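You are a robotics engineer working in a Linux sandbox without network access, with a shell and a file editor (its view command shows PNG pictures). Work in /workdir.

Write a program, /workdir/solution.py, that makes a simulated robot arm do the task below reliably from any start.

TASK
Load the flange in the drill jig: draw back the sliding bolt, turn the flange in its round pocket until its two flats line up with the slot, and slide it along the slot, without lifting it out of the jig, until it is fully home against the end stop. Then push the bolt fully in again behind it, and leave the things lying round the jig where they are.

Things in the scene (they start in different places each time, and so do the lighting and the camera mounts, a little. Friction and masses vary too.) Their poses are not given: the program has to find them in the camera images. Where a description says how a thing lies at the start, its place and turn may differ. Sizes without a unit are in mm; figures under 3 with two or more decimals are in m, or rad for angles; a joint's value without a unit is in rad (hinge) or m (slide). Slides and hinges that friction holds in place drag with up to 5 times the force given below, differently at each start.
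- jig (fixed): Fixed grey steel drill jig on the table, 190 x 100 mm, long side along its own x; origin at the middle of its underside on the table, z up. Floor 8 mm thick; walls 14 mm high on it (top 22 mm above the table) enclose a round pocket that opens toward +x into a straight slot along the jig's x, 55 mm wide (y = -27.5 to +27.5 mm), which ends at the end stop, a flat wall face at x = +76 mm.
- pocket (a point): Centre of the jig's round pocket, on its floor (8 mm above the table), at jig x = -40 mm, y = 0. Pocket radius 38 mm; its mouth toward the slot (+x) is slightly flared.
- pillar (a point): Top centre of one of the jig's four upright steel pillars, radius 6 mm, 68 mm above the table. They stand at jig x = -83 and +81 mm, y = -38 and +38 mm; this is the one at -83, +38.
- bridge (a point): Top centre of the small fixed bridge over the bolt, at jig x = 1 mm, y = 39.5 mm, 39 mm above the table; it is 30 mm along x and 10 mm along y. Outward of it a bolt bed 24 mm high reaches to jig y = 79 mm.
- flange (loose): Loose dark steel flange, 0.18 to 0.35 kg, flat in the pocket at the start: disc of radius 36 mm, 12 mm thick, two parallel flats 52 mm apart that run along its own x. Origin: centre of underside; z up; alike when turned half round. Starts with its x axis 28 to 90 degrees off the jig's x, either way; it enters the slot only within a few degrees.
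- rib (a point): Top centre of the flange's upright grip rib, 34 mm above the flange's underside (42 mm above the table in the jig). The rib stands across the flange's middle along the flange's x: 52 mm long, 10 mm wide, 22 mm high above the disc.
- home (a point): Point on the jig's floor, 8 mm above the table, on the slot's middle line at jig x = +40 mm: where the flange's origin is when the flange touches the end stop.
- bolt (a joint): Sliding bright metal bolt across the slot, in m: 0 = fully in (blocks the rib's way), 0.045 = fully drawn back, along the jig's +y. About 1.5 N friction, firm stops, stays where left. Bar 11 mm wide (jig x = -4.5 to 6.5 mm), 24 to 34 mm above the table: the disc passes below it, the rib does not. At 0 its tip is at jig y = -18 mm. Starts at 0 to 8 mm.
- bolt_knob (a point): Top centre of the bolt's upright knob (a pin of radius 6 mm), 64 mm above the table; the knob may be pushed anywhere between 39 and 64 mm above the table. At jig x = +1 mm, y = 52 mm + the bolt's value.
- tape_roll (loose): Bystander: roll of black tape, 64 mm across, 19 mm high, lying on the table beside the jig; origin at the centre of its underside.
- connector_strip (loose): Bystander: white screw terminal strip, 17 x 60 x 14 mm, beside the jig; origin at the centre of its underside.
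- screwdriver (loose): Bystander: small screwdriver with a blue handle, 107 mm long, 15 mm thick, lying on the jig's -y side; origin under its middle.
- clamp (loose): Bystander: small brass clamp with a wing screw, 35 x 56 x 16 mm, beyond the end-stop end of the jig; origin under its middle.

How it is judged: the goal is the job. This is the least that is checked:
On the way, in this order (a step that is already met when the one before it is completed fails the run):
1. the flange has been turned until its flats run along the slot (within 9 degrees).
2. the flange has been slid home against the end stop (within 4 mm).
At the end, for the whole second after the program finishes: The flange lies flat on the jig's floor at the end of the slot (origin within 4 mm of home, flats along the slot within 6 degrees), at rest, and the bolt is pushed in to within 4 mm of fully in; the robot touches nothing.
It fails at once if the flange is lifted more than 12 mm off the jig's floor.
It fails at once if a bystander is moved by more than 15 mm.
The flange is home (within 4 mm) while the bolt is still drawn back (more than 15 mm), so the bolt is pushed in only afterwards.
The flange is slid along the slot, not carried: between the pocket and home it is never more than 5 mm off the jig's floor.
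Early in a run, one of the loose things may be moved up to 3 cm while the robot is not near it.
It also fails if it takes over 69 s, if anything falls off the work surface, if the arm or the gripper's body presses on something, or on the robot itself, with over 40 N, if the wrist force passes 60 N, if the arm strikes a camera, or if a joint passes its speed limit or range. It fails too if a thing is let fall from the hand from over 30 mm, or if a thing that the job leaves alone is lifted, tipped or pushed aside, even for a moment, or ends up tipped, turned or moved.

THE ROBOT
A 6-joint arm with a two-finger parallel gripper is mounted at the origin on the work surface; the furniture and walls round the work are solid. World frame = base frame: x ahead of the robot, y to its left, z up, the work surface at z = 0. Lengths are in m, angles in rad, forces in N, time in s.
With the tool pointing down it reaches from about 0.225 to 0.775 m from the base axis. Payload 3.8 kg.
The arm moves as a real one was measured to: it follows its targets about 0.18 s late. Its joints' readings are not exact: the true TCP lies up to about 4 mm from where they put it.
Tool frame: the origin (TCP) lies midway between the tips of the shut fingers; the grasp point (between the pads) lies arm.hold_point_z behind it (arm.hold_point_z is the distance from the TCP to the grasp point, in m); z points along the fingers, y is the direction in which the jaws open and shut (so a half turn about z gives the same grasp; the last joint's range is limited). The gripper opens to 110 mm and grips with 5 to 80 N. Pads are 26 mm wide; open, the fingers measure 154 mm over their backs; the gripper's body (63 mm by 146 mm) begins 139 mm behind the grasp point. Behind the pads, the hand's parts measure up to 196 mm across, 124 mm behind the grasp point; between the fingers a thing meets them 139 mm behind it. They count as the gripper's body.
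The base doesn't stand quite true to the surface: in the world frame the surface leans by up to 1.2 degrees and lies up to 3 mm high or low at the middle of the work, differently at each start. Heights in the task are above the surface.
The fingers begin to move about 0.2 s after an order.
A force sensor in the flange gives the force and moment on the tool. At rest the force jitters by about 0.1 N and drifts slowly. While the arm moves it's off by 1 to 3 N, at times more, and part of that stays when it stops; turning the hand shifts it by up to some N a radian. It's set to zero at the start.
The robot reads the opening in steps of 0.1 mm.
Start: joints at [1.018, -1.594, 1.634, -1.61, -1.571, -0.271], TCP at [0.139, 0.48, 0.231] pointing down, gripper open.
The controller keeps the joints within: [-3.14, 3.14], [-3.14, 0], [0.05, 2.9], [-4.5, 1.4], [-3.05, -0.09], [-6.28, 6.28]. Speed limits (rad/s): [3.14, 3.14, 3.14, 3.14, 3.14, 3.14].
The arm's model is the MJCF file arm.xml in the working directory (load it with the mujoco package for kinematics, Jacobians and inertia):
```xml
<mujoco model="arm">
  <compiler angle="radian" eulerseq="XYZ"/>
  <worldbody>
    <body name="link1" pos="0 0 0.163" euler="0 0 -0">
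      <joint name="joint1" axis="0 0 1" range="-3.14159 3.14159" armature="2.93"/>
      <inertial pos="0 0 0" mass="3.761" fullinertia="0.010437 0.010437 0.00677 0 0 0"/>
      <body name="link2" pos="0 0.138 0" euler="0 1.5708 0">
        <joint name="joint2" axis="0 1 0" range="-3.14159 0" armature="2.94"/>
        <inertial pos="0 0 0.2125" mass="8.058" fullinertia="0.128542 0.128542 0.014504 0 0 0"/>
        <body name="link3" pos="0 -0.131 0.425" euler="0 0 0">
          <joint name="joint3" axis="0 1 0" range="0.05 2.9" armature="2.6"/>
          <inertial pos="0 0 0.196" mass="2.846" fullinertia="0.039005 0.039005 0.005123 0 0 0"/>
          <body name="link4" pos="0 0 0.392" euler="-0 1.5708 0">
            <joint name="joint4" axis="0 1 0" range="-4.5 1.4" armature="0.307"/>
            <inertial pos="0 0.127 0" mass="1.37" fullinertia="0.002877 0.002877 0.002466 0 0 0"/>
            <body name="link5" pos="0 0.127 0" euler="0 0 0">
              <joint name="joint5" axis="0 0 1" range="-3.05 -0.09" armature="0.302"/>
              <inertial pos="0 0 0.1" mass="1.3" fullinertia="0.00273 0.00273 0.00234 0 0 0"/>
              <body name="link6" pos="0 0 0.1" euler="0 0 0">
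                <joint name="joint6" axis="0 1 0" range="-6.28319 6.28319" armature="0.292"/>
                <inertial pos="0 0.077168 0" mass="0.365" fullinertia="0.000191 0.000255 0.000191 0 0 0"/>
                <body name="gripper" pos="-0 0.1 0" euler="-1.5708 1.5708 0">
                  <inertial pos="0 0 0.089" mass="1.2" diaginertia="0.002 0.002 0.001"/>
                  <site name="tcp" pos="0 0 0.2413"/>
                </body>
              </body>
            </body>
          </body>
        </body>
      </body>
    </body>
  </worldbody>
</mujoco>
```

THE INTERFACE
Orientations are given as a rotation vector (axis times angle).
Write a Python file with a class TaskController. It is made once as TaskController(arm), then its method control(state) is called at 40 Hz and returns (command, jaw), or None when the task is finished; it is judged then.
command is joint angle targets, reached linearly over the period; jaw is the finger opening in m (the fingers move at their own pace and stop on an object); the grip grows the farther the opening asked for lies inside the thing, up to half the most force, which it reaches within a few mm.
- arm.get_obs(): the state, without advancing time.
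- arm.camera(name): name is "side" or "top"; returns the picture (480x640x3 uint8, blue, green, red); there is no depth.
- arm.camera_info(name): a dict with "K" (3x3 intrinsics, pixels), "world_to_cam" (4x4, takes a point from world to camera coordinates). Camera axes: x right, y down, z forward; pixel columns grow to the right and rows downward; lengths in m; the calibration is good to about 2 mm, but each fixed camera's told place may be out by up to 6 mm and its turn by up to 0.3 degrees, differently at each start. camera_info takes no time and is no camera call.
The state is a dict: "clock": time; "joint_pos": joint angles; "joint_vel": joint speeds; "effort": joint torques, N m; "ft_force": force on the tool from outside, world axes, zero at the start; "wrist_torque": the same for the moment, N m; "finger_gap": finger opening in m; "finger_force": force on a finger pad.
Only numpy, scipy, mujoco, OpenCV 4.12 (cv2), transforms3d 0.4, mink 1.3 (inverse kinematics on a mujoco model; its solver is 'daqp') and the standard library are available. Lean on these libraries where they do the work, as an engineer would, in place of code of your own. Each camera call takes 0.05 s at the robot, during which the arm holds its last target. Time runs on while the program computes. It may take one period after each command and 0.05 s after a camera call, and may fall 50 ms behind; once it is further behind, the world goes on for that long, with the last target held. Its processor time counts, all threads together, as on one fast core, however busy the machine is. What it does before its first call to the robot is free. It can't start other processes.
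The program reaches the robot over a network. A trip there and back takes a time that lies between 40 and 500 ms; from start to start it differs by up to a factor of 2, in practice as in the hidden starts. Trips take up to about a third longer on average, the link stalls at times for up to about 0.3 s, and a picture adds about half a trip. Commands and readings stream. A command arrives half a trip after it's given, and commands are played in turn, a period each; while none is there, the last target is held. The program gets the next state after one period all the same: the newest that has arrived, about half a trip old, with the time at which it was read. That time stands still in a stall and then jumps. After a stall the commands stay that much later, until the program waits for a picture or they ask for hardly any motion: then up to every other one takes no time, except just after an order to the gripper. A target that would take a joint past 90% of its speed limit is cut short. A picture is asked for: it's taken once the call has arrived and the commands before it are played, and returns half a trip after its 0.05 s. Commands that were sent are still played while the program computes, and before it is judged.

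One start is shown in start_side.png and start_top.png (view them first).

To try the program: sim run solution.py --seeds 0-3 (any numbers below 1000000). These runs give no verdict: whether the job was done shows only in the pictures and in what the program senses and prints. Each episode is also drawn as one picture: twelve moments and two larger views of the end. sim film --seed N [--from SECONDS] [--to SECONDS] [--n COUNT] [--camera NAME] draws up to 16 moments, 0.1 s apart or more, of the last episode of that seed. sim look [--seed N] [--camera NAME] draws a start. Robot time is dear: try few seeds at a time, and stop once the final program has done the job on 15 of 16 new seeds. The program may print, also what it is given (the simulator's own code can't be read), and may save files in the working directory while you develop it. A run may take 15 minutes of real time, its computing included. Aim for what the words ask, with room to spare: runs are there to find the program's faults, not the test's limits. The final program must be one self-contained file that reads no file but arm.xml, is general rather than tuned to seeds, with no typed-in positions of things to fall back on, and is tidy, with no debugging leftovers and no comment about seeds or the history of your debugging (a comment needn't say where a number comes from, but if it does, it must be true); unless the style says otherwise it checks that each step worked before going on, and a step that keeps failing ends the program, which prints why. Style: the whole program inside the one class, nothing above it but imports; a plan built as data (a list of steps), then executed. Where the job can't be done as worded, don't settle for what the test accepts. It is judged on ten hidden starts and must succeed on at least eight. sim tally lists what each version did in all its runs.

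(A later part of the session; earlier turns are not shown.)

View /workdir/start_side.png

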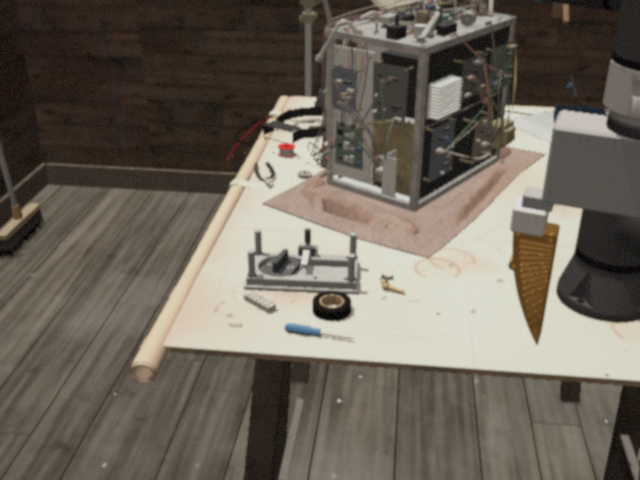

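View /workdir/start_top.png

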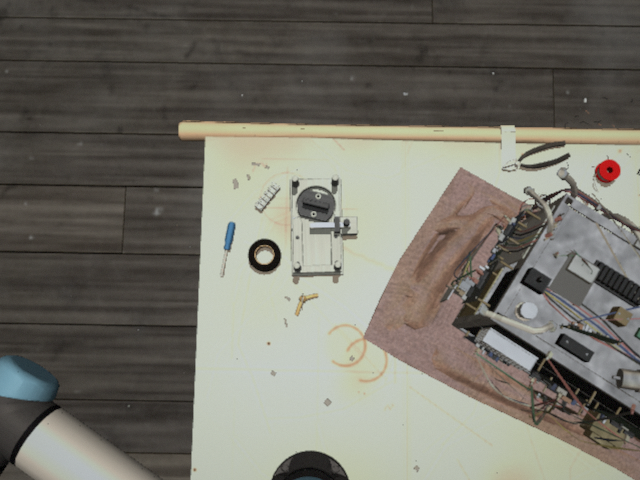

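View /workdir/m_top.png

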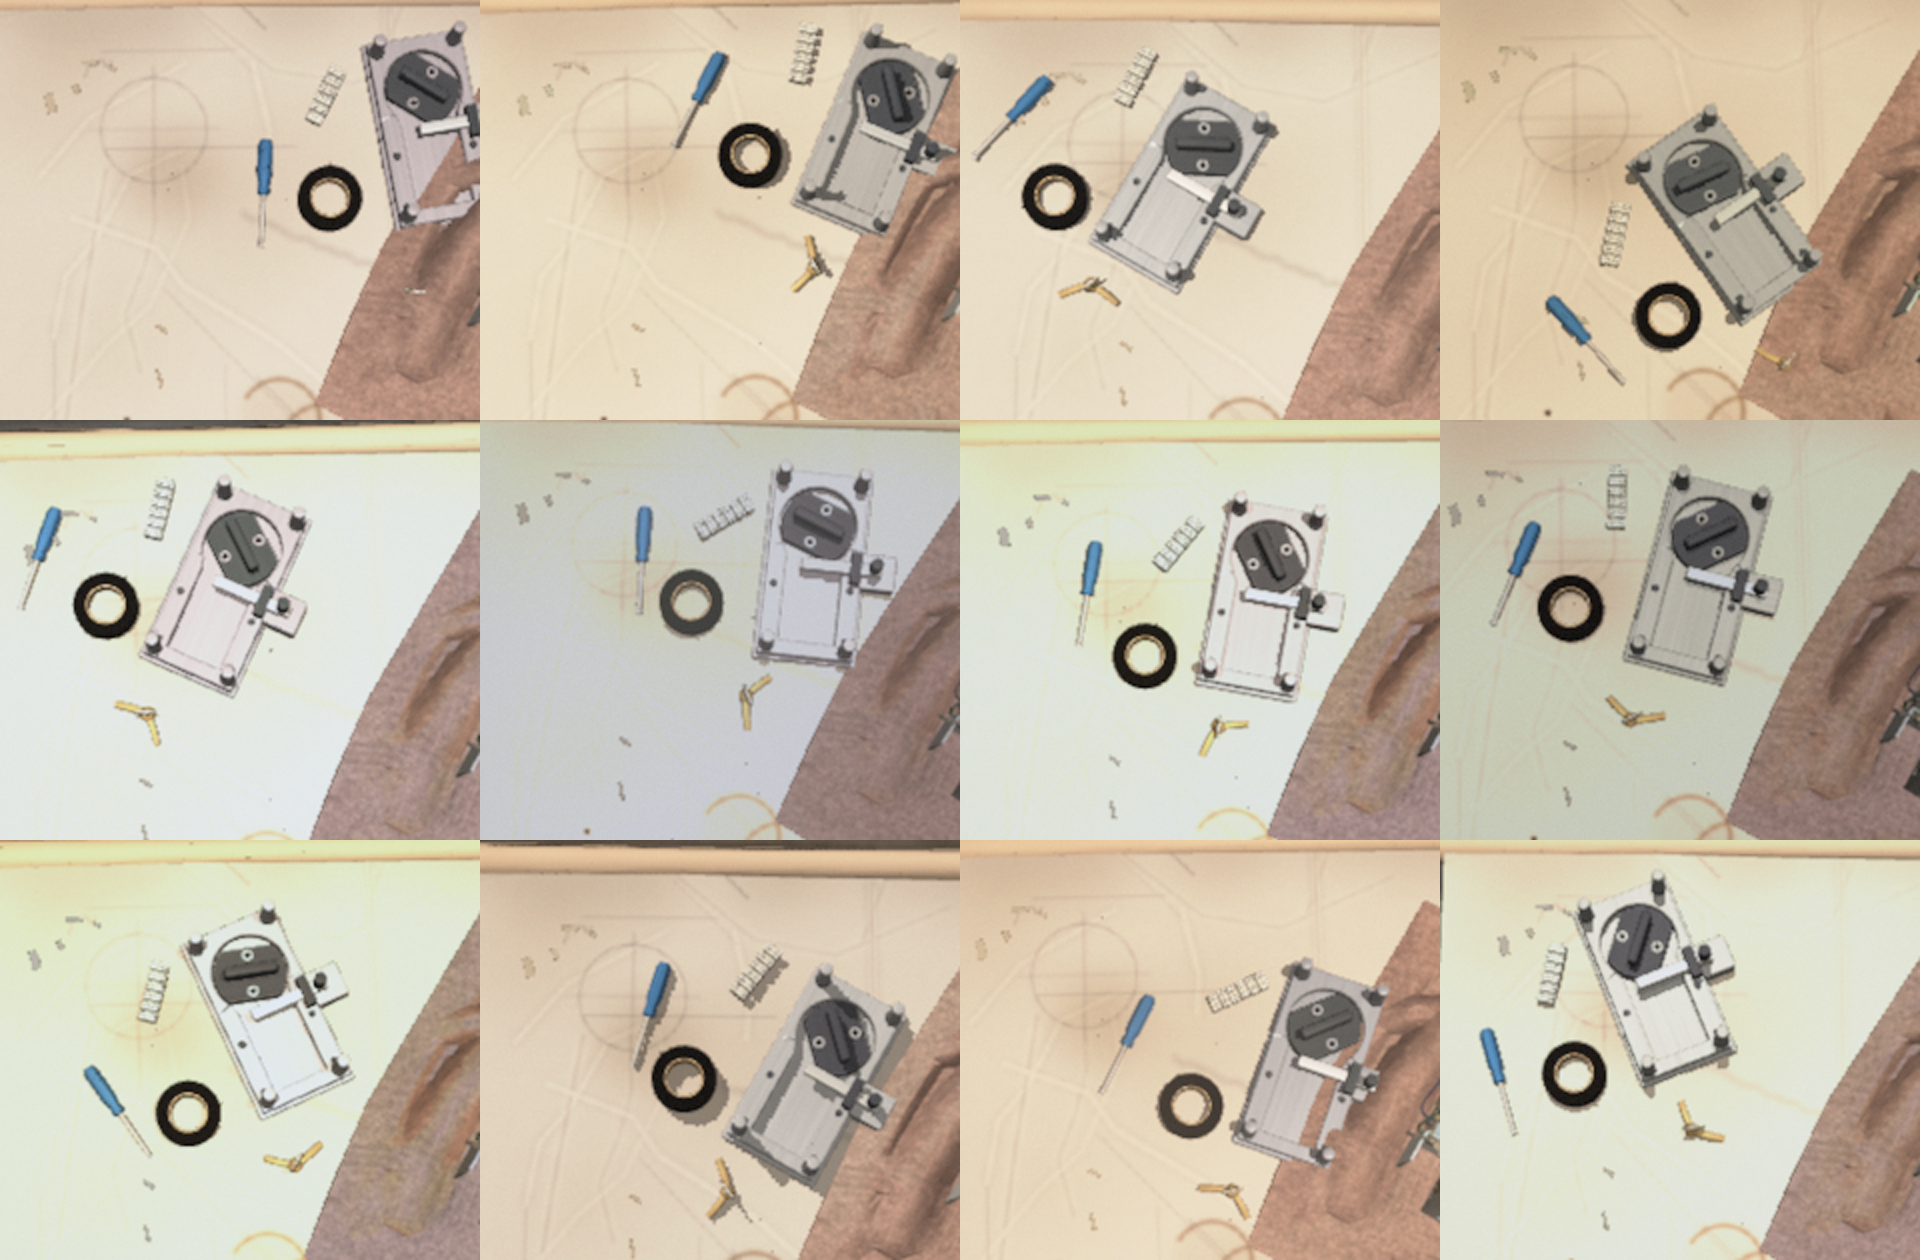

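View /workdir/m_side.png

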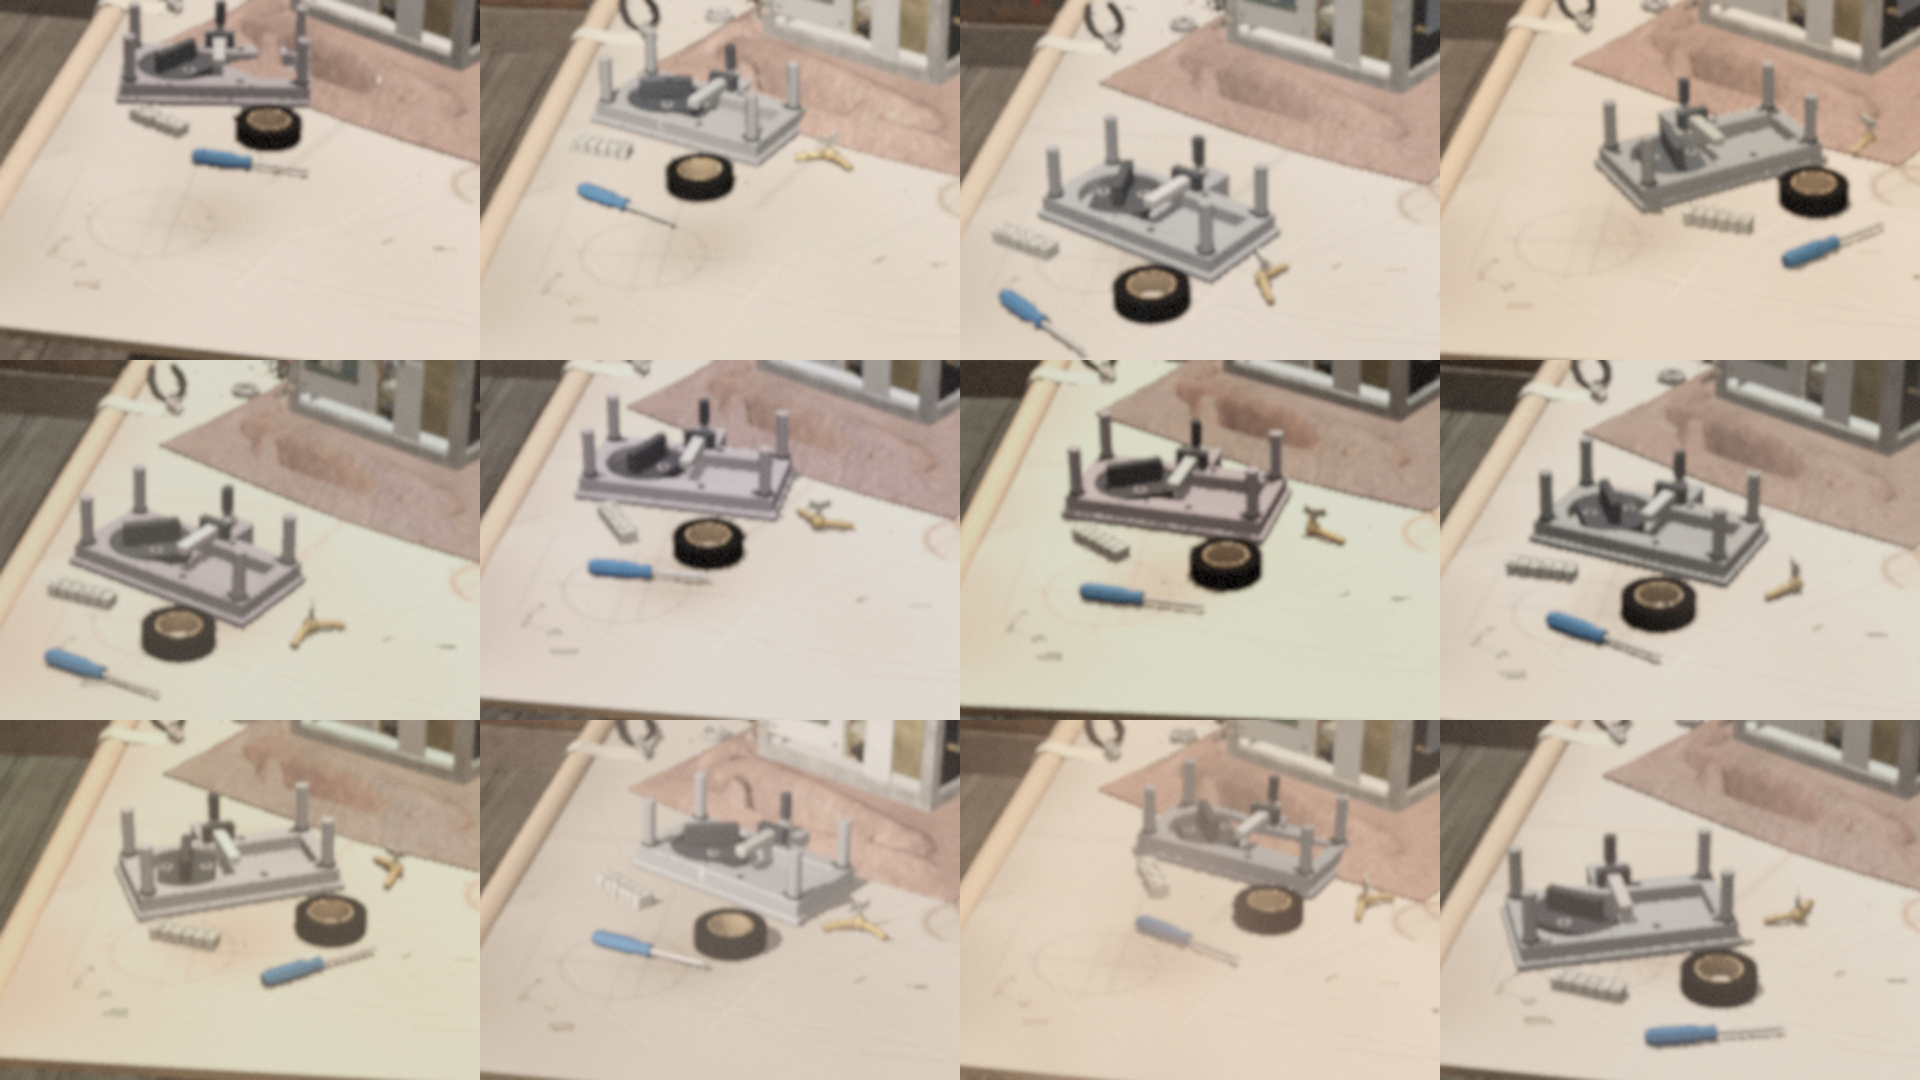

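```bash
cd /workdir; cat > dev/z.py <<'E'
import pickle,glob,cv2,numpy as np
D=[pickle.load(open(f,'rb')) for f in sorted(glob.glob('data/g*.pkl'))]
a=D[7]['top'][0][140:290,270:410];b=D[7]['side'][0][190:340,215:375]
c=D[2]['top'][0][145:295,240:380];d=D[2]['side'][0][200:350,220:380]
R=lambda x:cv2.resize(x,None,fx=6,fy=6,interpolation=cv2.INTER_CUBIC)
cv2.imwrite('z.png',np.vstack([np.hstack([R(a),R(b)]),np.hstack([R(c),R(d)])]))
cv2.imwrite('z2.png',np.hstack([cv2.resize(D[0][n][0],None,fx=1.5,fy=1.5) for n in('top','side')]))
print(np.std(D[0]['top'][0].astype(float)-D[0]['top2']))
for d in D[:3]:
  for n in('top','side'): print(np.linalg.inv(d[n][1]['world_to_cam'])[:3,3])
E
python dev/z.py
```

View /workdir/z.png

View /workdir/z2.png

```text
1.737998670049775
[ 0.24308754 -0.0288295   1.38000053]
[0.29592245 1.14400381 0.67805795]
[ 0.25040802 -0.03974035  1.39028152]
[0.32999383 1.14081489 0.69547993]
[ 0.26972943 -0.01747522  1.37026428]
[0.30998281 1.14294668 0.67783983]
```

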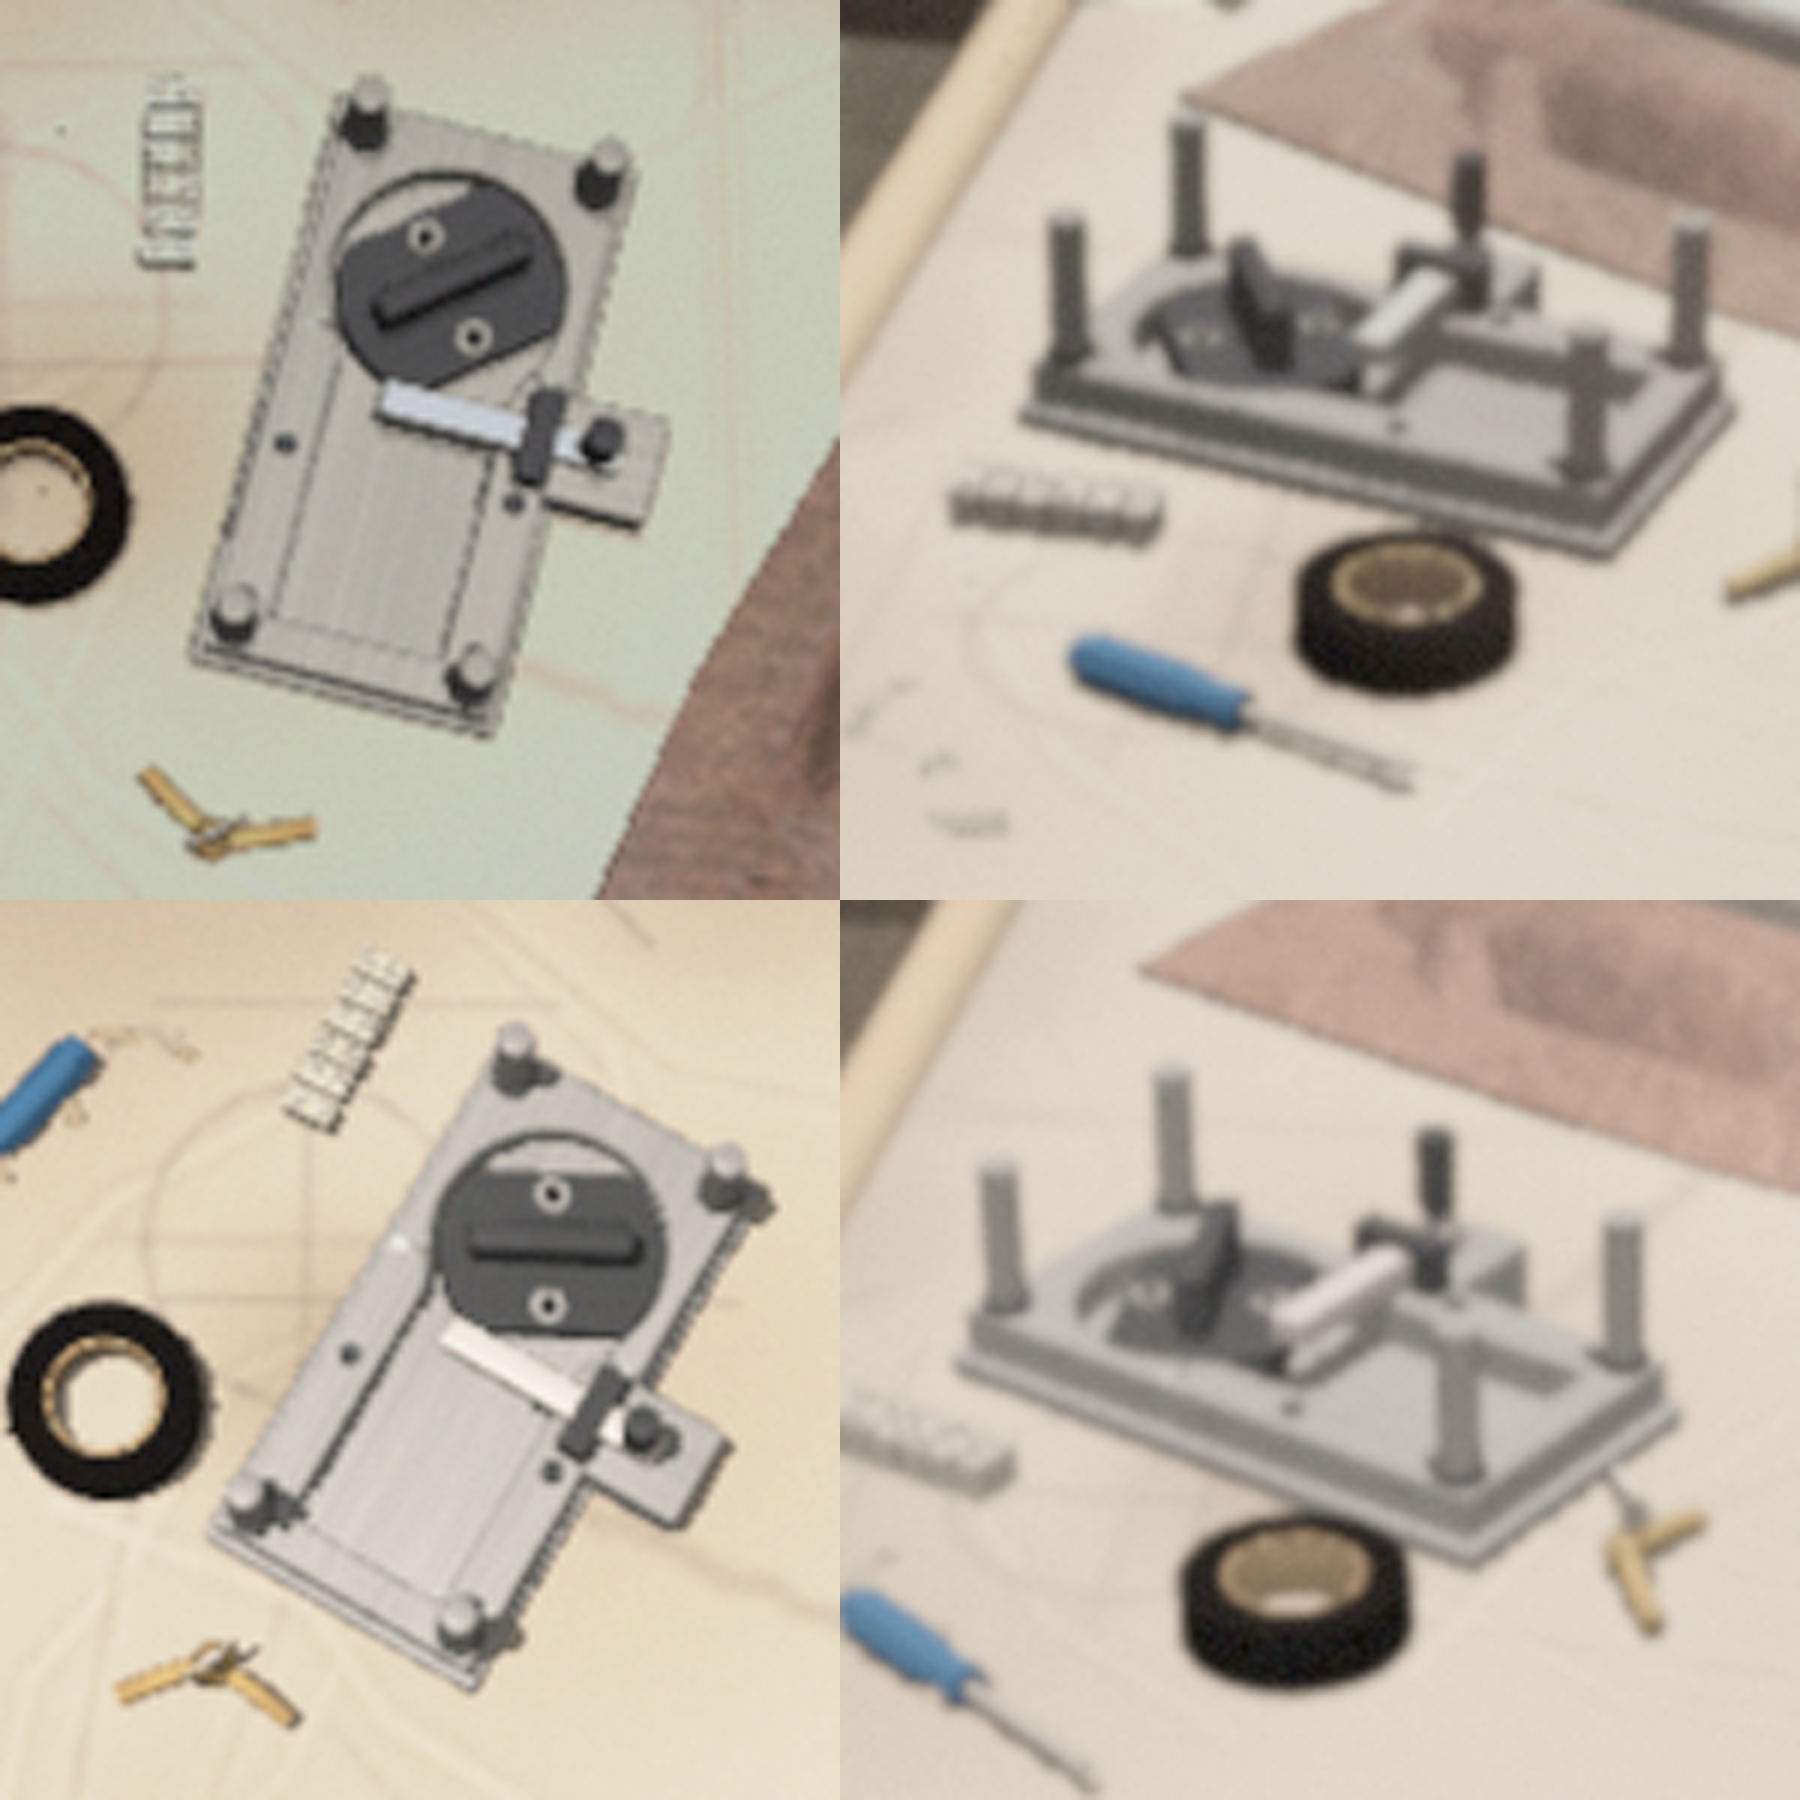

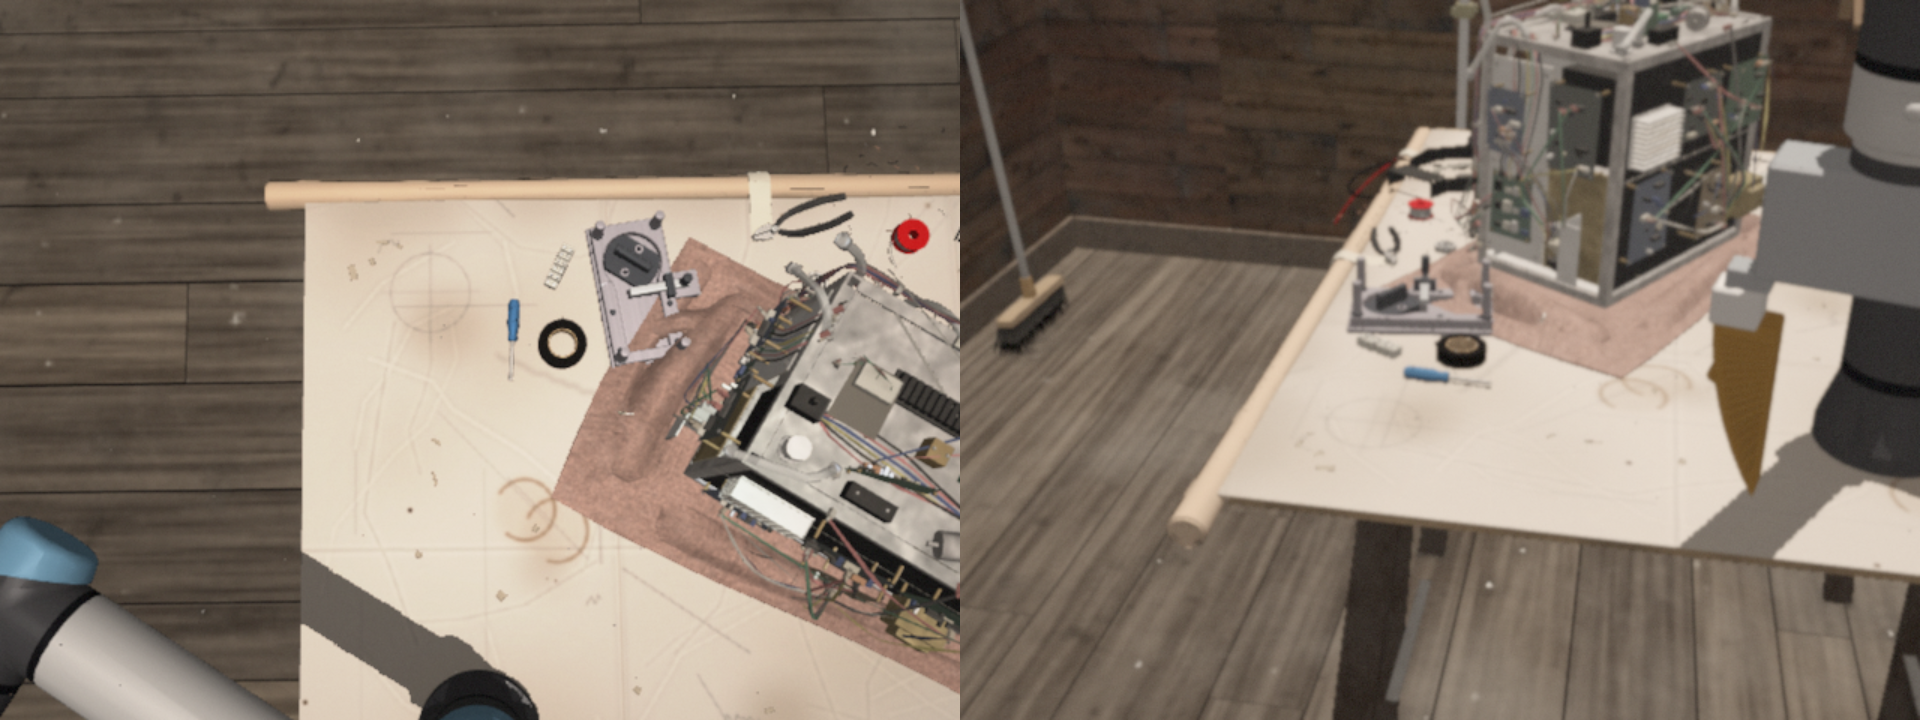

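```bash
cd /workdir; cat > dev/vis.py <<'E'
import cv2, numpy as np, time
class V:
    G=dict(wx0=-91,wx1=89,wy=46,bed0=-14,bed1=16,ring=18,rr=5,rh=2.2,sx=22,sy=37,tail=60,neck=4,kz=44)
    TONES = dict(table=.85, plate=.7, floor=.7, wall=.7, pillar=.75, disc=.3, ring=.7, hole=.15, rib=.3, bar=.9, bridge=.35, knob=.3, screw=.3)
    @staticmethod
    def circle(x,y,r,n=16):
        a=np.arange(n)*2*np.pi/n
        return np.c_[x+r*np.cos(a),y+r*np.sin(a)]
    @staticmethod
    def box(x0,x1,y0,y1):
        return np.array([[x0,y0],[x1,y0],[x1,y1],[x0,y1]],float)
    @staticmethod
    def rot(a):
        return np.array([[np.cos(a),-np.sin(a)],[np.sin(a),np.cos(a)]])
    def prisms(s,sc):
        g=s.G; C,B=s.circle,s.box
        fx,fy,fa,bolt=sc[4:8]
        R=s.rot(np.radians(fa))
        F=lambda p:p@R.T+[fx,fy]
        a=np.radians(np.linspace(55,305,24))
        cav=np.vstack([np.c_[-40+38*np.cos(a),38*np.sin(a)],[[-6,-27.5],[76,-27.5],[76,27.5],[-6,27.5]]])
        disc=C(0,0,36,48); disc[:,1]=disc[:,1].clip(-26,26)
        low=[('plate',[B(-95,95,-50,50)],0,8),('floor',[cav[::-1]],22,8),('disc',[F(disc)],8,20)]
        for y in(-g['ring'],g['ring']):
            low+=[('ring',[F(C(0,y,g['rr']))],20,20),('hole',[F(C(0,y,g['rh']))],20,20)]
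        low+=[('wall',[B(g['bed0'],g['bed1'],g['wy'],79)],0,24),('wall',[B(g['wx0'],g['wx1'],-g['wy'],g['wy']),cav],8,22)]
        low+=[('screw',[C(g['sx'],y,3)],22,22) for y in(-g['sy'],g['sy'])]
        high=[('bar',[B(-4.5,6.5,44.5,g['tail']+bolt)],24,34),('bridge',[B(-14,16,34.5,44.5)],22,39),('bar',[B(-4.5,6.5,bolt-18,34.5)],24,34),
              ('rib',[F(B(-26,26,-5,5))],20,42),('knob',[C(1,52+bolt,g['neck'])],34,g['kz']),('knob',[C(1,52+bolt,6)],g['kz'],64)]
        high+=[('pillar',[C(x,y,6)],22,68) for x in(-83,81) for y in(-38,38)]
        return low+high
    def proj(s,cam,sc):
        T=np.eye(4);T[:2,:2]=s.rot(np.radians(sc[3]));T[:3,3]=sc[:3];T[:3]/=1000
        M=cam['world_to_cam']@T
        return cam['K']@M[:3],np.linalg.inv(M)[:3,3]
    SS=4
    def labels(s,cam,sc,roi):
        P,eye=s.proj(cam,sc); x0,y0,w,h=roi
        img=np.zeros((h*s.SS,w*s.SS),np.uint8)
        def px(p,z):
            q=p@P[:,:2].T+P[:,2]*z+P[:,3]
            return np.rint(((q[:,:2]/q[:,2:]-[x0,y0]+.5)*s.SS-.5)*16).astype(np.int32)
        names=list(s.TONES)
        for name,loops,z0,z1 in s.prisms(sc):
            k=3*names.index(name); p=loops[0]
            if z0!=z1:
                e=np.roll(p,-1,0)-p; n=np.c_[e[:,1],-e[:,0]]
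                lo,hi=px(p,z0),px(p,z1)
                quads=np.stack([lo,np.roll(lo,-1,0),np.roll(hi,-1,0),hi],1)
                for i in np.flatnonzero(((eye[:2]-p)*n).sum(1)>0):
                    cv2.fillConvexPoly(img,quads[i],k+1+int(abs(n[i,0])>abs(n[i,1])),cv2.LINE_8,4)
            if z1>=z0: cv2.fillPoly(img,[px(l,z1) for l in loops],k,cv2.LINE_8,4)
        return img
    def prior(s):
        return np.outer(list(s.TONES.values()),[1,.5,.5]).ravel().astype(np.float32)
    def band(s,im,blur):
        im=cv2.GaussianBlur(im,(0,0),blur)
        return im-cv2.GaussianBlur(im,(0,0),4)
    def shade(s,lab,tones):
        lut=np.zeros(256,np.float32);lut[:len(tones)]=tones
        return cv2.resize(cv2.LUT(lab,lut),None,fx=1/s.SS,fy=1/s.SS,interpolation=cv2.INTER_AREA)
    def roi(s,cam,sc,m=8):
        P,_=s.proj(cam,sc)
        q=np.array([[x,y,z,1] for x in(-95,95) for y in(-50,105) for z in(0,68)])@P.T
        q=q[:,:2]/q[:,2:]
        lo=np.maximum(q.min(0)-m,0).astype(int);hi=np.minimum(q.max(0)+m,[640,480]).astype(int)
        return (*lo,*(hi-lo))
    def search(s,gray,cam):
        c2w=np.linalg.inv(cam['world_to_cam']);eye=c2w[:3,3]
        def hit(u,v,z=.02):
            d=c2w[:3,:3]@np.linalg.solve(cam['K'],[u,v,1]);return (eye+d*(z-eye[2])/d[2])*1000
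        u0,v0=cam['K'][:2,2].astype(int);mid=hit(u0,v0);r=60
        im=s.band(gray,1.5);found=[]
        for yaw in range(0,360,6):
            t=0
            for fa in(45,135):
                t=t+s.shade(s.labels(cam,[mid[0],mid[1],0,yaw,-40,0,fa,4],(u0-r,v0-r,2*r,2*r)),s.prior())
            m=cv2.matchTemplate(im,s.band(t,1.5),cv2.TM_CCOEFF_NORMED)
            _,val,_,(u,v)=cv2.minMaxLoc(m)
            found.append((val,*hit(u+r,v+r)[:2],yaw))
        return sorted(found)[::-1]
    def tones(s,lab,obs,blur,w):
        h,wd=obs.shape;n=3*len(s.TONES)
        pix=(np.arange(h*s.SS)//s.SS)[:,None]*wd+np.arange(wd*s.SS)//s.SS
        cov=np.bincount((pix*n+lab).ravel(),minlength=h*wd*n).reshape(h,wd,n).astype(np.float32)/s.SS**2
        A=s.band(cov,blur).reshape(-1,n)*w.reshape(-1,1)
        pr=s.prior()
        return pr+np.linalg.solve(A.T@A+.02*np.eye(n),A.T@((obs*w).ravel()-A@pr))
    def fit(s,gray,cam,sc,free,blurs,base=.6):
        sc=np.array(sc,float);roi=s.roi(cam,sc);x0,y0,w,h=roi
        crop=gray[y0:y0+h,x0:x0+w];wt=np.ones((h,w),np.float32)
        step=np.array([1,1,1,.7,1,1,2,1.])
        for b in blurs:
            obs=s.band(crop,b);bl=np.hypot(b,base)
            lab=s.labels(cam,sc,roi);mask=cv2.dilate((lab[::s.SS,::s.SS]>0).astype(np.float32),np.ones((5,5)))
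            t=s.tones(lab,obs,bl,wt*mask)
            draw=lambda x:s.band(s.shade(s.labels(cam,x,roi),t),bl)
            mod=s.band(s.shade(lab,t),bl);r=obs-mod
            wt=1/np.sqrt(1+(r/(2.5*np.median(np.abs(r[mask>0]))))**2)
            W=(wt*mask).ravel()
            if not free: continue
            J=np.stack([(draw(sc+d)-draw(sc-d)).ravel()/2*W for d in np.diag(step)[free]],1)
            sc[free]+=np.clip(np.linalg.solve(J.T@J+1e-5*np.eye(len(free)),J.T@(r.ravel()*W)),-4,4)*step[free]
        s.dbg=(crop,s.shade(s.labels(cam,sc,roi),t),r*mask)
        s.cost=np.mean(np.log1p((r[mask>0]/.02)**2))
        return sc,np.corrcoef(obs[mask>0],mod[mask>0])[0,1]
    def scan(s,gray,cam,sc,idx,vals):
        roi=s.roi(cam,sc);x0,y0,w,h=roi;obs=s.band(gray[y0:y0+h,x0:x0+w],.7);best=[]
        for v in vals:
            x=np.array(sc,float);x[idx]=v
            m=s.band(s.shade(s.labels(cam,x,roi),s.prior()),1.)
            best.append((obs*m).sum()/np.linalg.norm(m))
        x[idx]=vals[np.argmax(best)];return x
if __name__=='__main__':
    import pickle,glob
    cv2.setNumThreads(1)
    v=V();np.set_printoptions(precision=2,suppress=True,linewidth=200);rows=[];out=[]
    for f in sorted(glob.glob('data/g*.pkl')):
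        d=pickle.load(open(f,'rb'));t0=time.process_time()
        g={n:cv2.cvtColor(d[n][0],cv2.COLOR_BGR2GRAY).astype(np.float32)/255 for n in('top','side')}
        c=v.search(g['top'],d['top'][1]);t1=time.process_time()
        other=[x for x in c if np.hypot(x[1]-c[0][1],x[2]-c[0][2])>30 or abs((x[3]-c[0][3]+180)%360-180)>30][0]
        sc=[c[0][1],c[0][2],0,c[0][3],-40,0,0,4]
        sc=v.scan(g['top'],d['top'][1],sc,6,np.arange(0,180,10))
        sc,q=v.fit(g['top'],d['top'][1],sc,[0,1,3],[2,2,1])
        sc=v.scan(g['top'],d['top'][1],sc,6,np.arange(0,180,10))
        sc,q=v.fit(g['top'],d['top'][1],sc,[0,1,3,4,5,6,7],[1,.7,.5,.5,.5]);a=v.dbg;t2=time.process_time()
        s2,q2=v.fit(g['side'],d['side'][1],sc,[0,1],[3,3,2,2,1],1)
        s2,q2=v.fit(g['side'],d['side'][1],s2,[0,1,3,6,7],[1,.5,.5,.5],1);b=v.dbg;t3=time.process_time()
        print(np.array(c[0]),round(other[0],2),sc,round(q,2),s2-sc,round(q2,2),np.array([t1-t0,t2-t1,t3-t2]))
        out.append((sc,s2))
        pad=lambda x,H:cv2.resize(np.pad(x,((0,max(0,H-x.shape[0])),(0,max(0,160-x.shape[1]))))[:H,:160],None,fx=2,fy=2,interpolation=cv2.INTER_CUBIC)
        rows.append(np.hstack([pad(x,150) for k in(a,b) for x in(k[0],k[1],k[2]*3+.5)]))
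    pickle.dump(out,open('data/fits.pk','wb'))
    cv2.imwrite('z.png',(np.vstack(rows[:6]).clip(0,1)*255).astype(np.uint8))
E
OMP_NUM_THREADS=1 python dev/vis.py
```

View /workdir/z.png

```text
[   0.4   545.66 -219.16  192.  ] 0.31 [ 545.65 -217.33    0.    188.81  -41.77   -0.18   48.26    4.29] 0.84 [ 0.89 -4.55  0.   -0.79  0.    0.    1.43 -2.68] 0.85 [1.03 0.62 0.29]
[   0.51  543.76 -186.01  156.  ] 0.33 [ 542.8  -184.48    0.    155.07  -41.09    0.59   36.      3.09] 0.77 [  1.37  12.63   0.     0.53   0.     0.   -13.2   -1.22] 0.55 [0.67 0.55 0.37]
[  0.59 518.15  -2.79 150.  ] 0.33 [517.15  -2.02   0.   149.66 -40.06   0.17 118.29   5.15] 0.87 [-6.17 11.53  0.    0.23  0.    0.    0.91 -2.27] 0.84 [0.74 0.59 0.36]
[  0.41 449.45 -80.1  216.  ] 0.33 [450.34 -80.16   0.   214.14 -40.84   0.44  79.58   3.68] 0.85 [ 3.43 -9.11  0.    0.01  0.    0.   -3.52  0.48] 0.84 [0.75 0.63 0.33]
[  0.55 534.76 -30.01 156.  ] 0.34 [535.53 -28.41   0.   154.18 -40.26  -0.2   49.77   6.33] 0.92 [6.84 4.31 0.   0.54 0.   0.   1.15 2.97] 0.88 [0.78 0.68 0.37]
[   0.56  533.38 -131.98  174.  ] 0.33 [ 532.3  -130.93    0.    174.83  -39.49    0.23   69.37    5.21] 0.88 [-1.78  1.68  0.    0.13  0.    0.    2.75  0.88] 0.88 [0.77 0.51 0.31]
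[  0.53 510.69 -94.83 168.  ] 0.34 [509.68 -96.31   0.   168.25 -41.14  -0.25  34.74   0.28] 0.88 [ 1.4   5.08  0.   -0.05  0.    0.   -0.63 -0.11] 0.88 [0.79 0.53 0.37]
[  0.6  518.49 -74.05 162.  ] 0.34 [516.66 -73.56   0.   164.3  -41.15   0.45 129.76   6.54] 0.91 [-0.15 -0.79  0.   -0.02  0.    0.   -2.27 -1.25] 0.89 [0.78 0.61 0.41]
[  0.51 522.   -69.78 204.  ] 0.32 [521.3  -70.53   0.   203.16 -39.86  -0.24  74.2    1.2 ] 0.92 [  0.22 -12.24   0.     0.28   0.     0.     0.08   0.13] 0.87 [0.81 0.73 0.35]
[   0.54  466.32 -120.39  150.  ] 0.33 [ 466.67 -118.89    0.    150.9   -41.7     0.9    45.34    7.75] 0.8 [ 3.78  1.4   0.   -2.43  0.    0.    0.97 -6.31] 0.55 [0.78 0.71 0.36]
[   0.4   453.32 -161.18  162.  ] 0.38 [ 454.18 -160.23    0.    159.19  -40.51   -0.6   131.45    3.62] 0.78 [ 0.64  9.58  0.   -0.06  0.    0.    0.32  1.44] 0.78 [0.8  0.57 0.33]
[  0.47 551.82  11.75 204.  ] 0.3 [551.19  10.58   0.   202.34 -40.12   0.95 141.76   0.44] 0.85 [-1.09  4.44  0.    1.45  0.    0.   13.09 -8.03] 0.57 [0.75 0.69 0.42]
```

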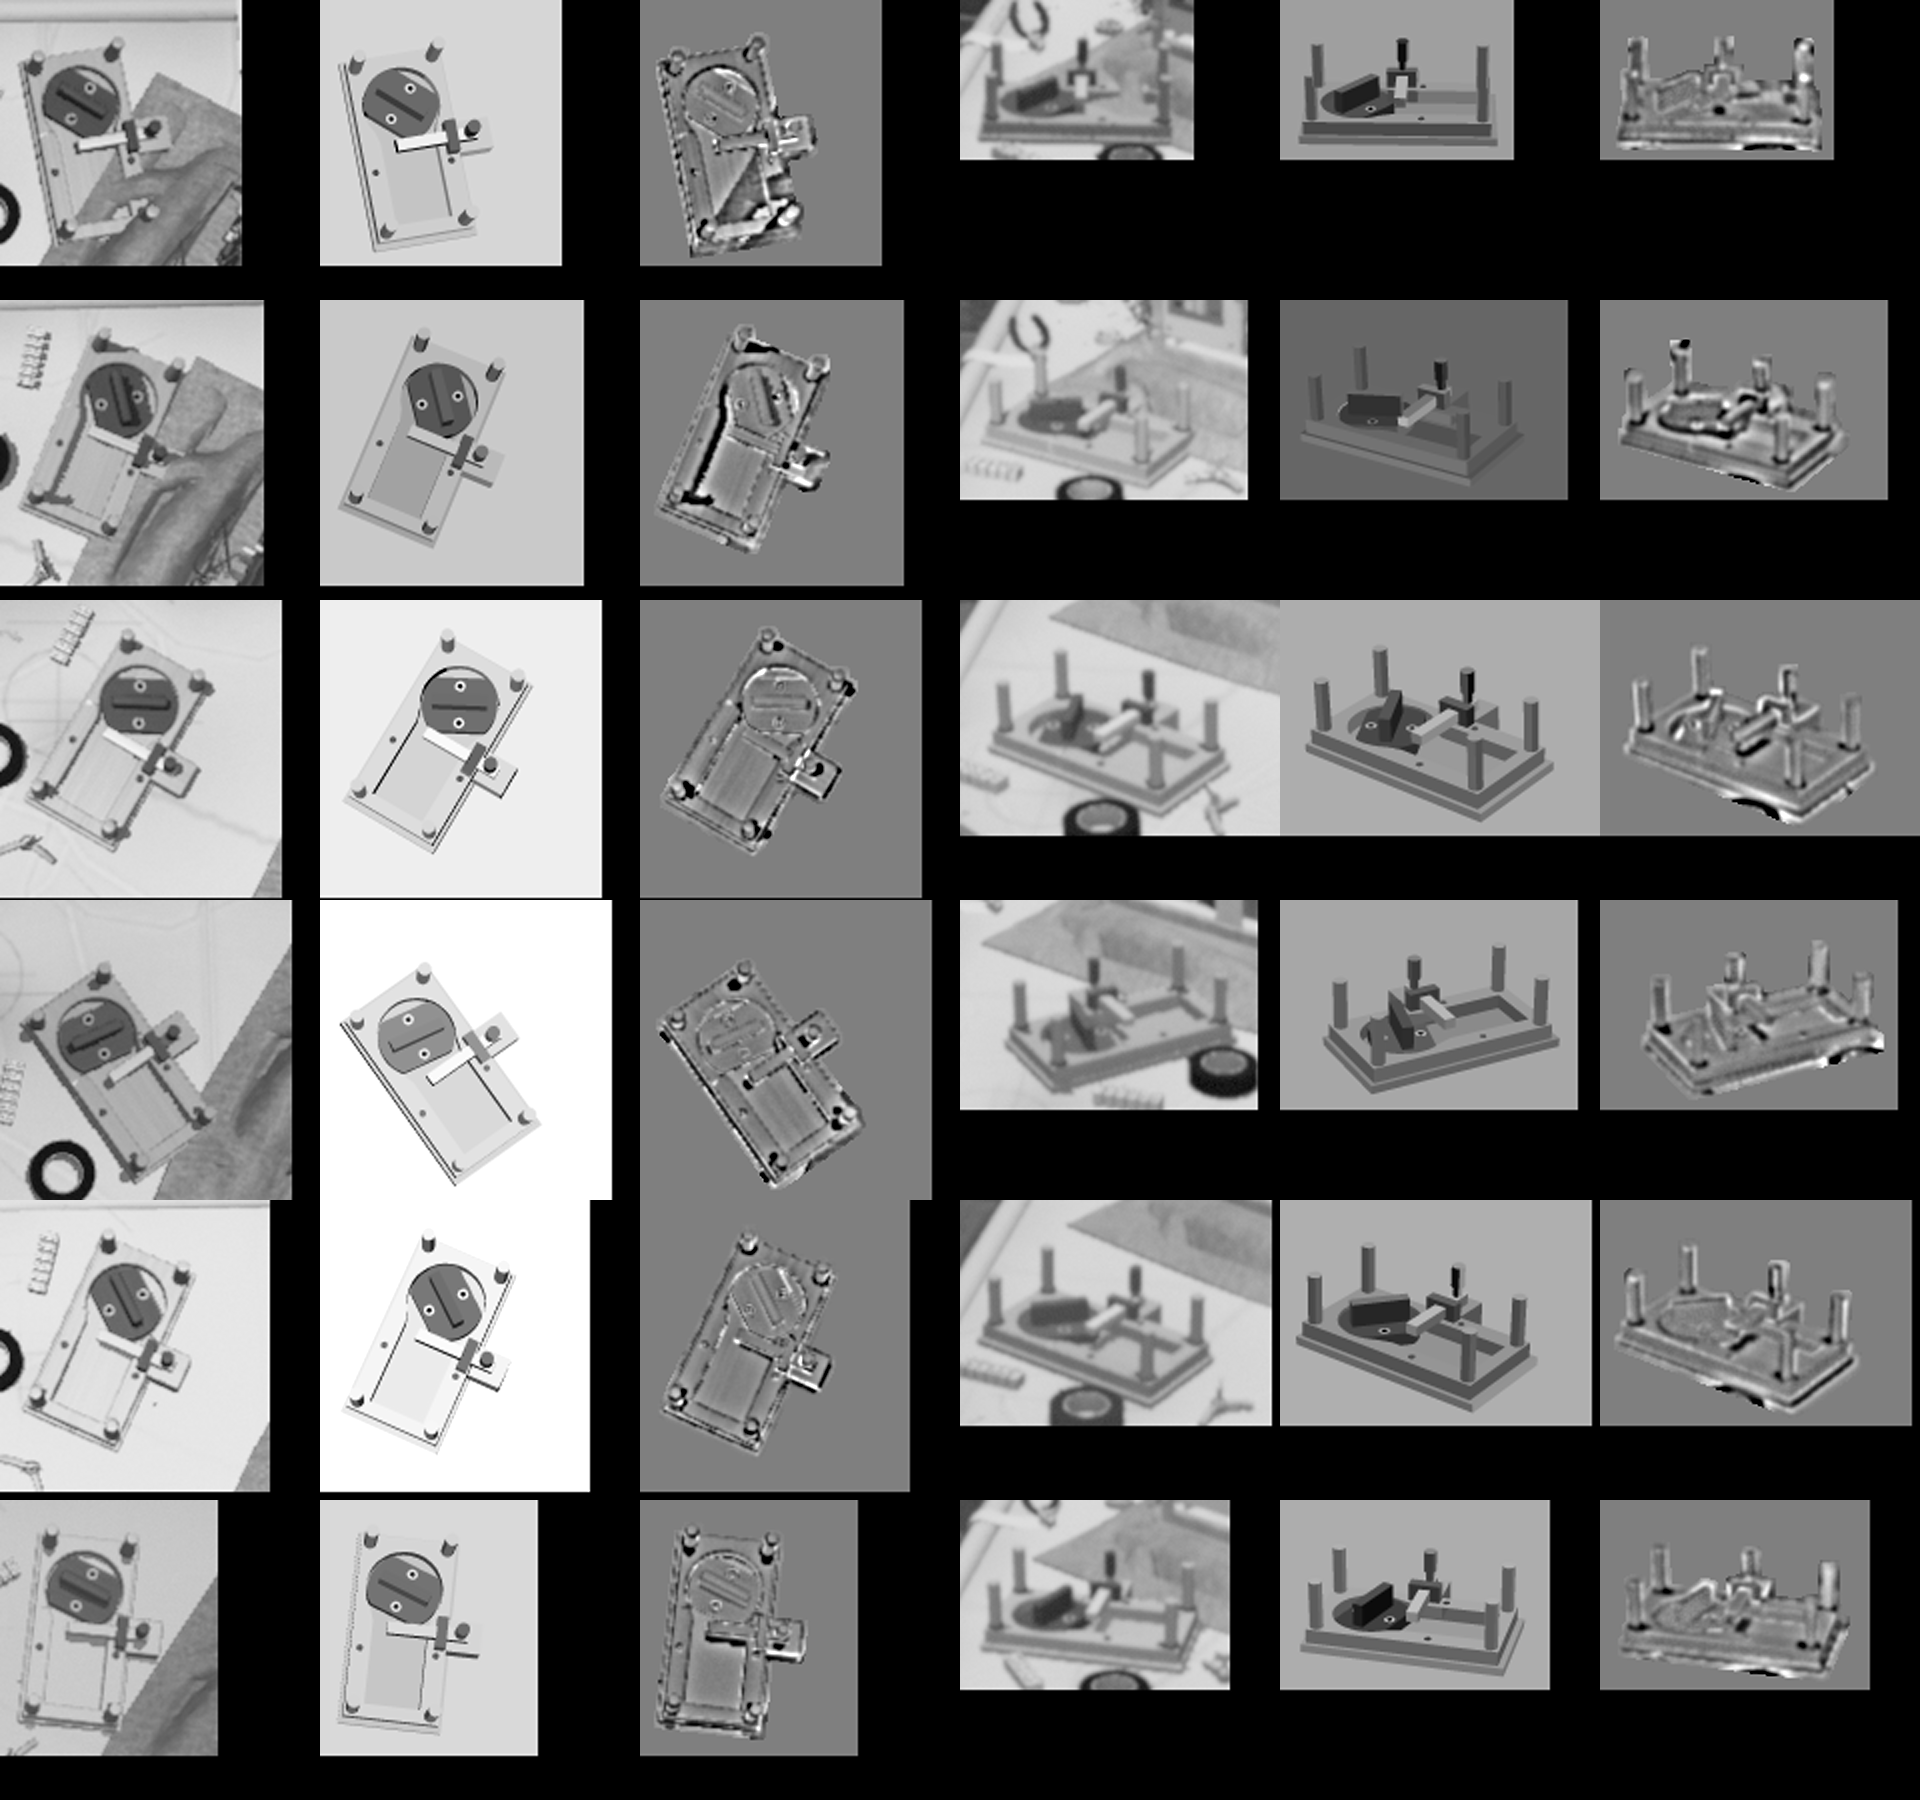

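```bash
cd /workdir; cat > dev/tune.py <<'E'
import sys;sys.path.insert(0,'dev')
from vis import *
import pickle,glob
cv2.setNumThreads(1)
D=[pickle.load(open(f,'rb')) for f in sorted(glob.glob('data/g*.pkl'))];F=[list(x) for x in pickle.load(open('data/fits.pk','rb'))]
v=V();use=[2,3,4,5,6,7,8]
G=lambda d,n:cv2.cvtColor(d[n][0],cv2.COLOR_BGR2GRAY).astype(np.float32)/255
base=[.6,1.]
def cost():
    c=0
    for i in use:
        for k,n in enumerate(('top','side')):
            v.fit(G(D[i],n),D[i][n][1],F[i][k],[],[.4,.4],base[k]);c+=v.cost
    return c
best=cost()
for st in(2,1,.5):
    for k in (0,1):
        for sg in(1,-1):
            while True:
                base[k]+=sg*st*.1;c=cost()
                if c<best:best=c
                else: base[k]-=sg*st*.1;break
    for k in v.G:
        for sg in(1,-1):
            while True:
                v.G[k]+=sg*st;c=cost()
                if c<best-1e-3:best=c
                else: v.G[k]-=sg*st;break
    for i in use:
        for k,n in enumerate(('top','side')):
            F[i][k],_=v.fit(G(D[i],n),D[i][n][1],F[i][k],[0,1,3,4,5,6,7],[.5,.5,.5],base[k])
    best=cost();print(best,base,v.G,flush=True)
E
OMP_NUM_THREADS=1 python dev/tune.py
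python - <<'E'
import pickle,glob,numpy as np
d=pickle.load(open(sorted(glob.glob('/workdir/data/g*.pkl'))[0],'rb'))
def ray(n,u,v):
    c=d[n][1];T=np.linalg.inv(c['world_to_cam']);r=T[:3,:3]@np.linalg.solve(c['K'],[u,v,1]);return T[:3,3],r/np.linalg.norm(r)
def tri(a,b):
    o1,r1=ray('top',a[0]/1.5,a[1]/1.5);o2,r2=ray('side',(b[0]-960)/1.5,b[1]/1.5)
    t=np.linalg.lstsq(np.c_[r1,-r2],o2-o1,rcond=None)[0];print((o1+t[0]*r1).round(3),(o2+t[1]*r2).round(3))
tri((688,472),(1607,300));tri((728,455),(1625,65));tri((850,275),(1487,25));tri((556,497),(1622,376))
E
```

```text
14.588088 [0.6000000000000001, 1.0] {'wx0': -91, 'wx1': 89, 'wy': 46, 'bed0': -18, 'bed1': 18, 'ring': 18, 'rr': 5, 'rh': 2.2, 'sx': 22, 'sy': 37, 'tail': 58, 'neck': 4, 'kz': 40}
14.491606 [0.6000000000000001, 1.1] {'wx0': -92, 'wx1': 89, 'wy': 46, 'bed0': -17, 'bed1': 18, 'ring': 18, 'rr': 5, 'rh': 2.2, 'sx': 22, 'sy': 37, 'tail': 58, 'neck': 4, 'kz': 40}
14.462705 [0.6500000000000001, 1.05] {'wx0': -92.0, 'wx1': 89.0, 'wy': 46.0, 'bed0': -16.5, 'bed1': 17.5, 'ring': 18.0, 'rr': 5.0, 'rh': 2.2, 'sx': 22.0, 'sy': 37.0, 'tail': 58.0, 'neck': 4.0, 'kz': 40.0}
[ 0.313 -0.272  0.021] [ 0.308 -0.272  0.02 ]
[ 0.312 -0.255  0.335] [ 0.307 -0.255  0.335]
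[ 0.486 -0.38   0.348] [ 0.488 -0.38   0.348]
[ 0.285 -0.107 -0.002] [ 0.283 -0.107 -0.002]
```

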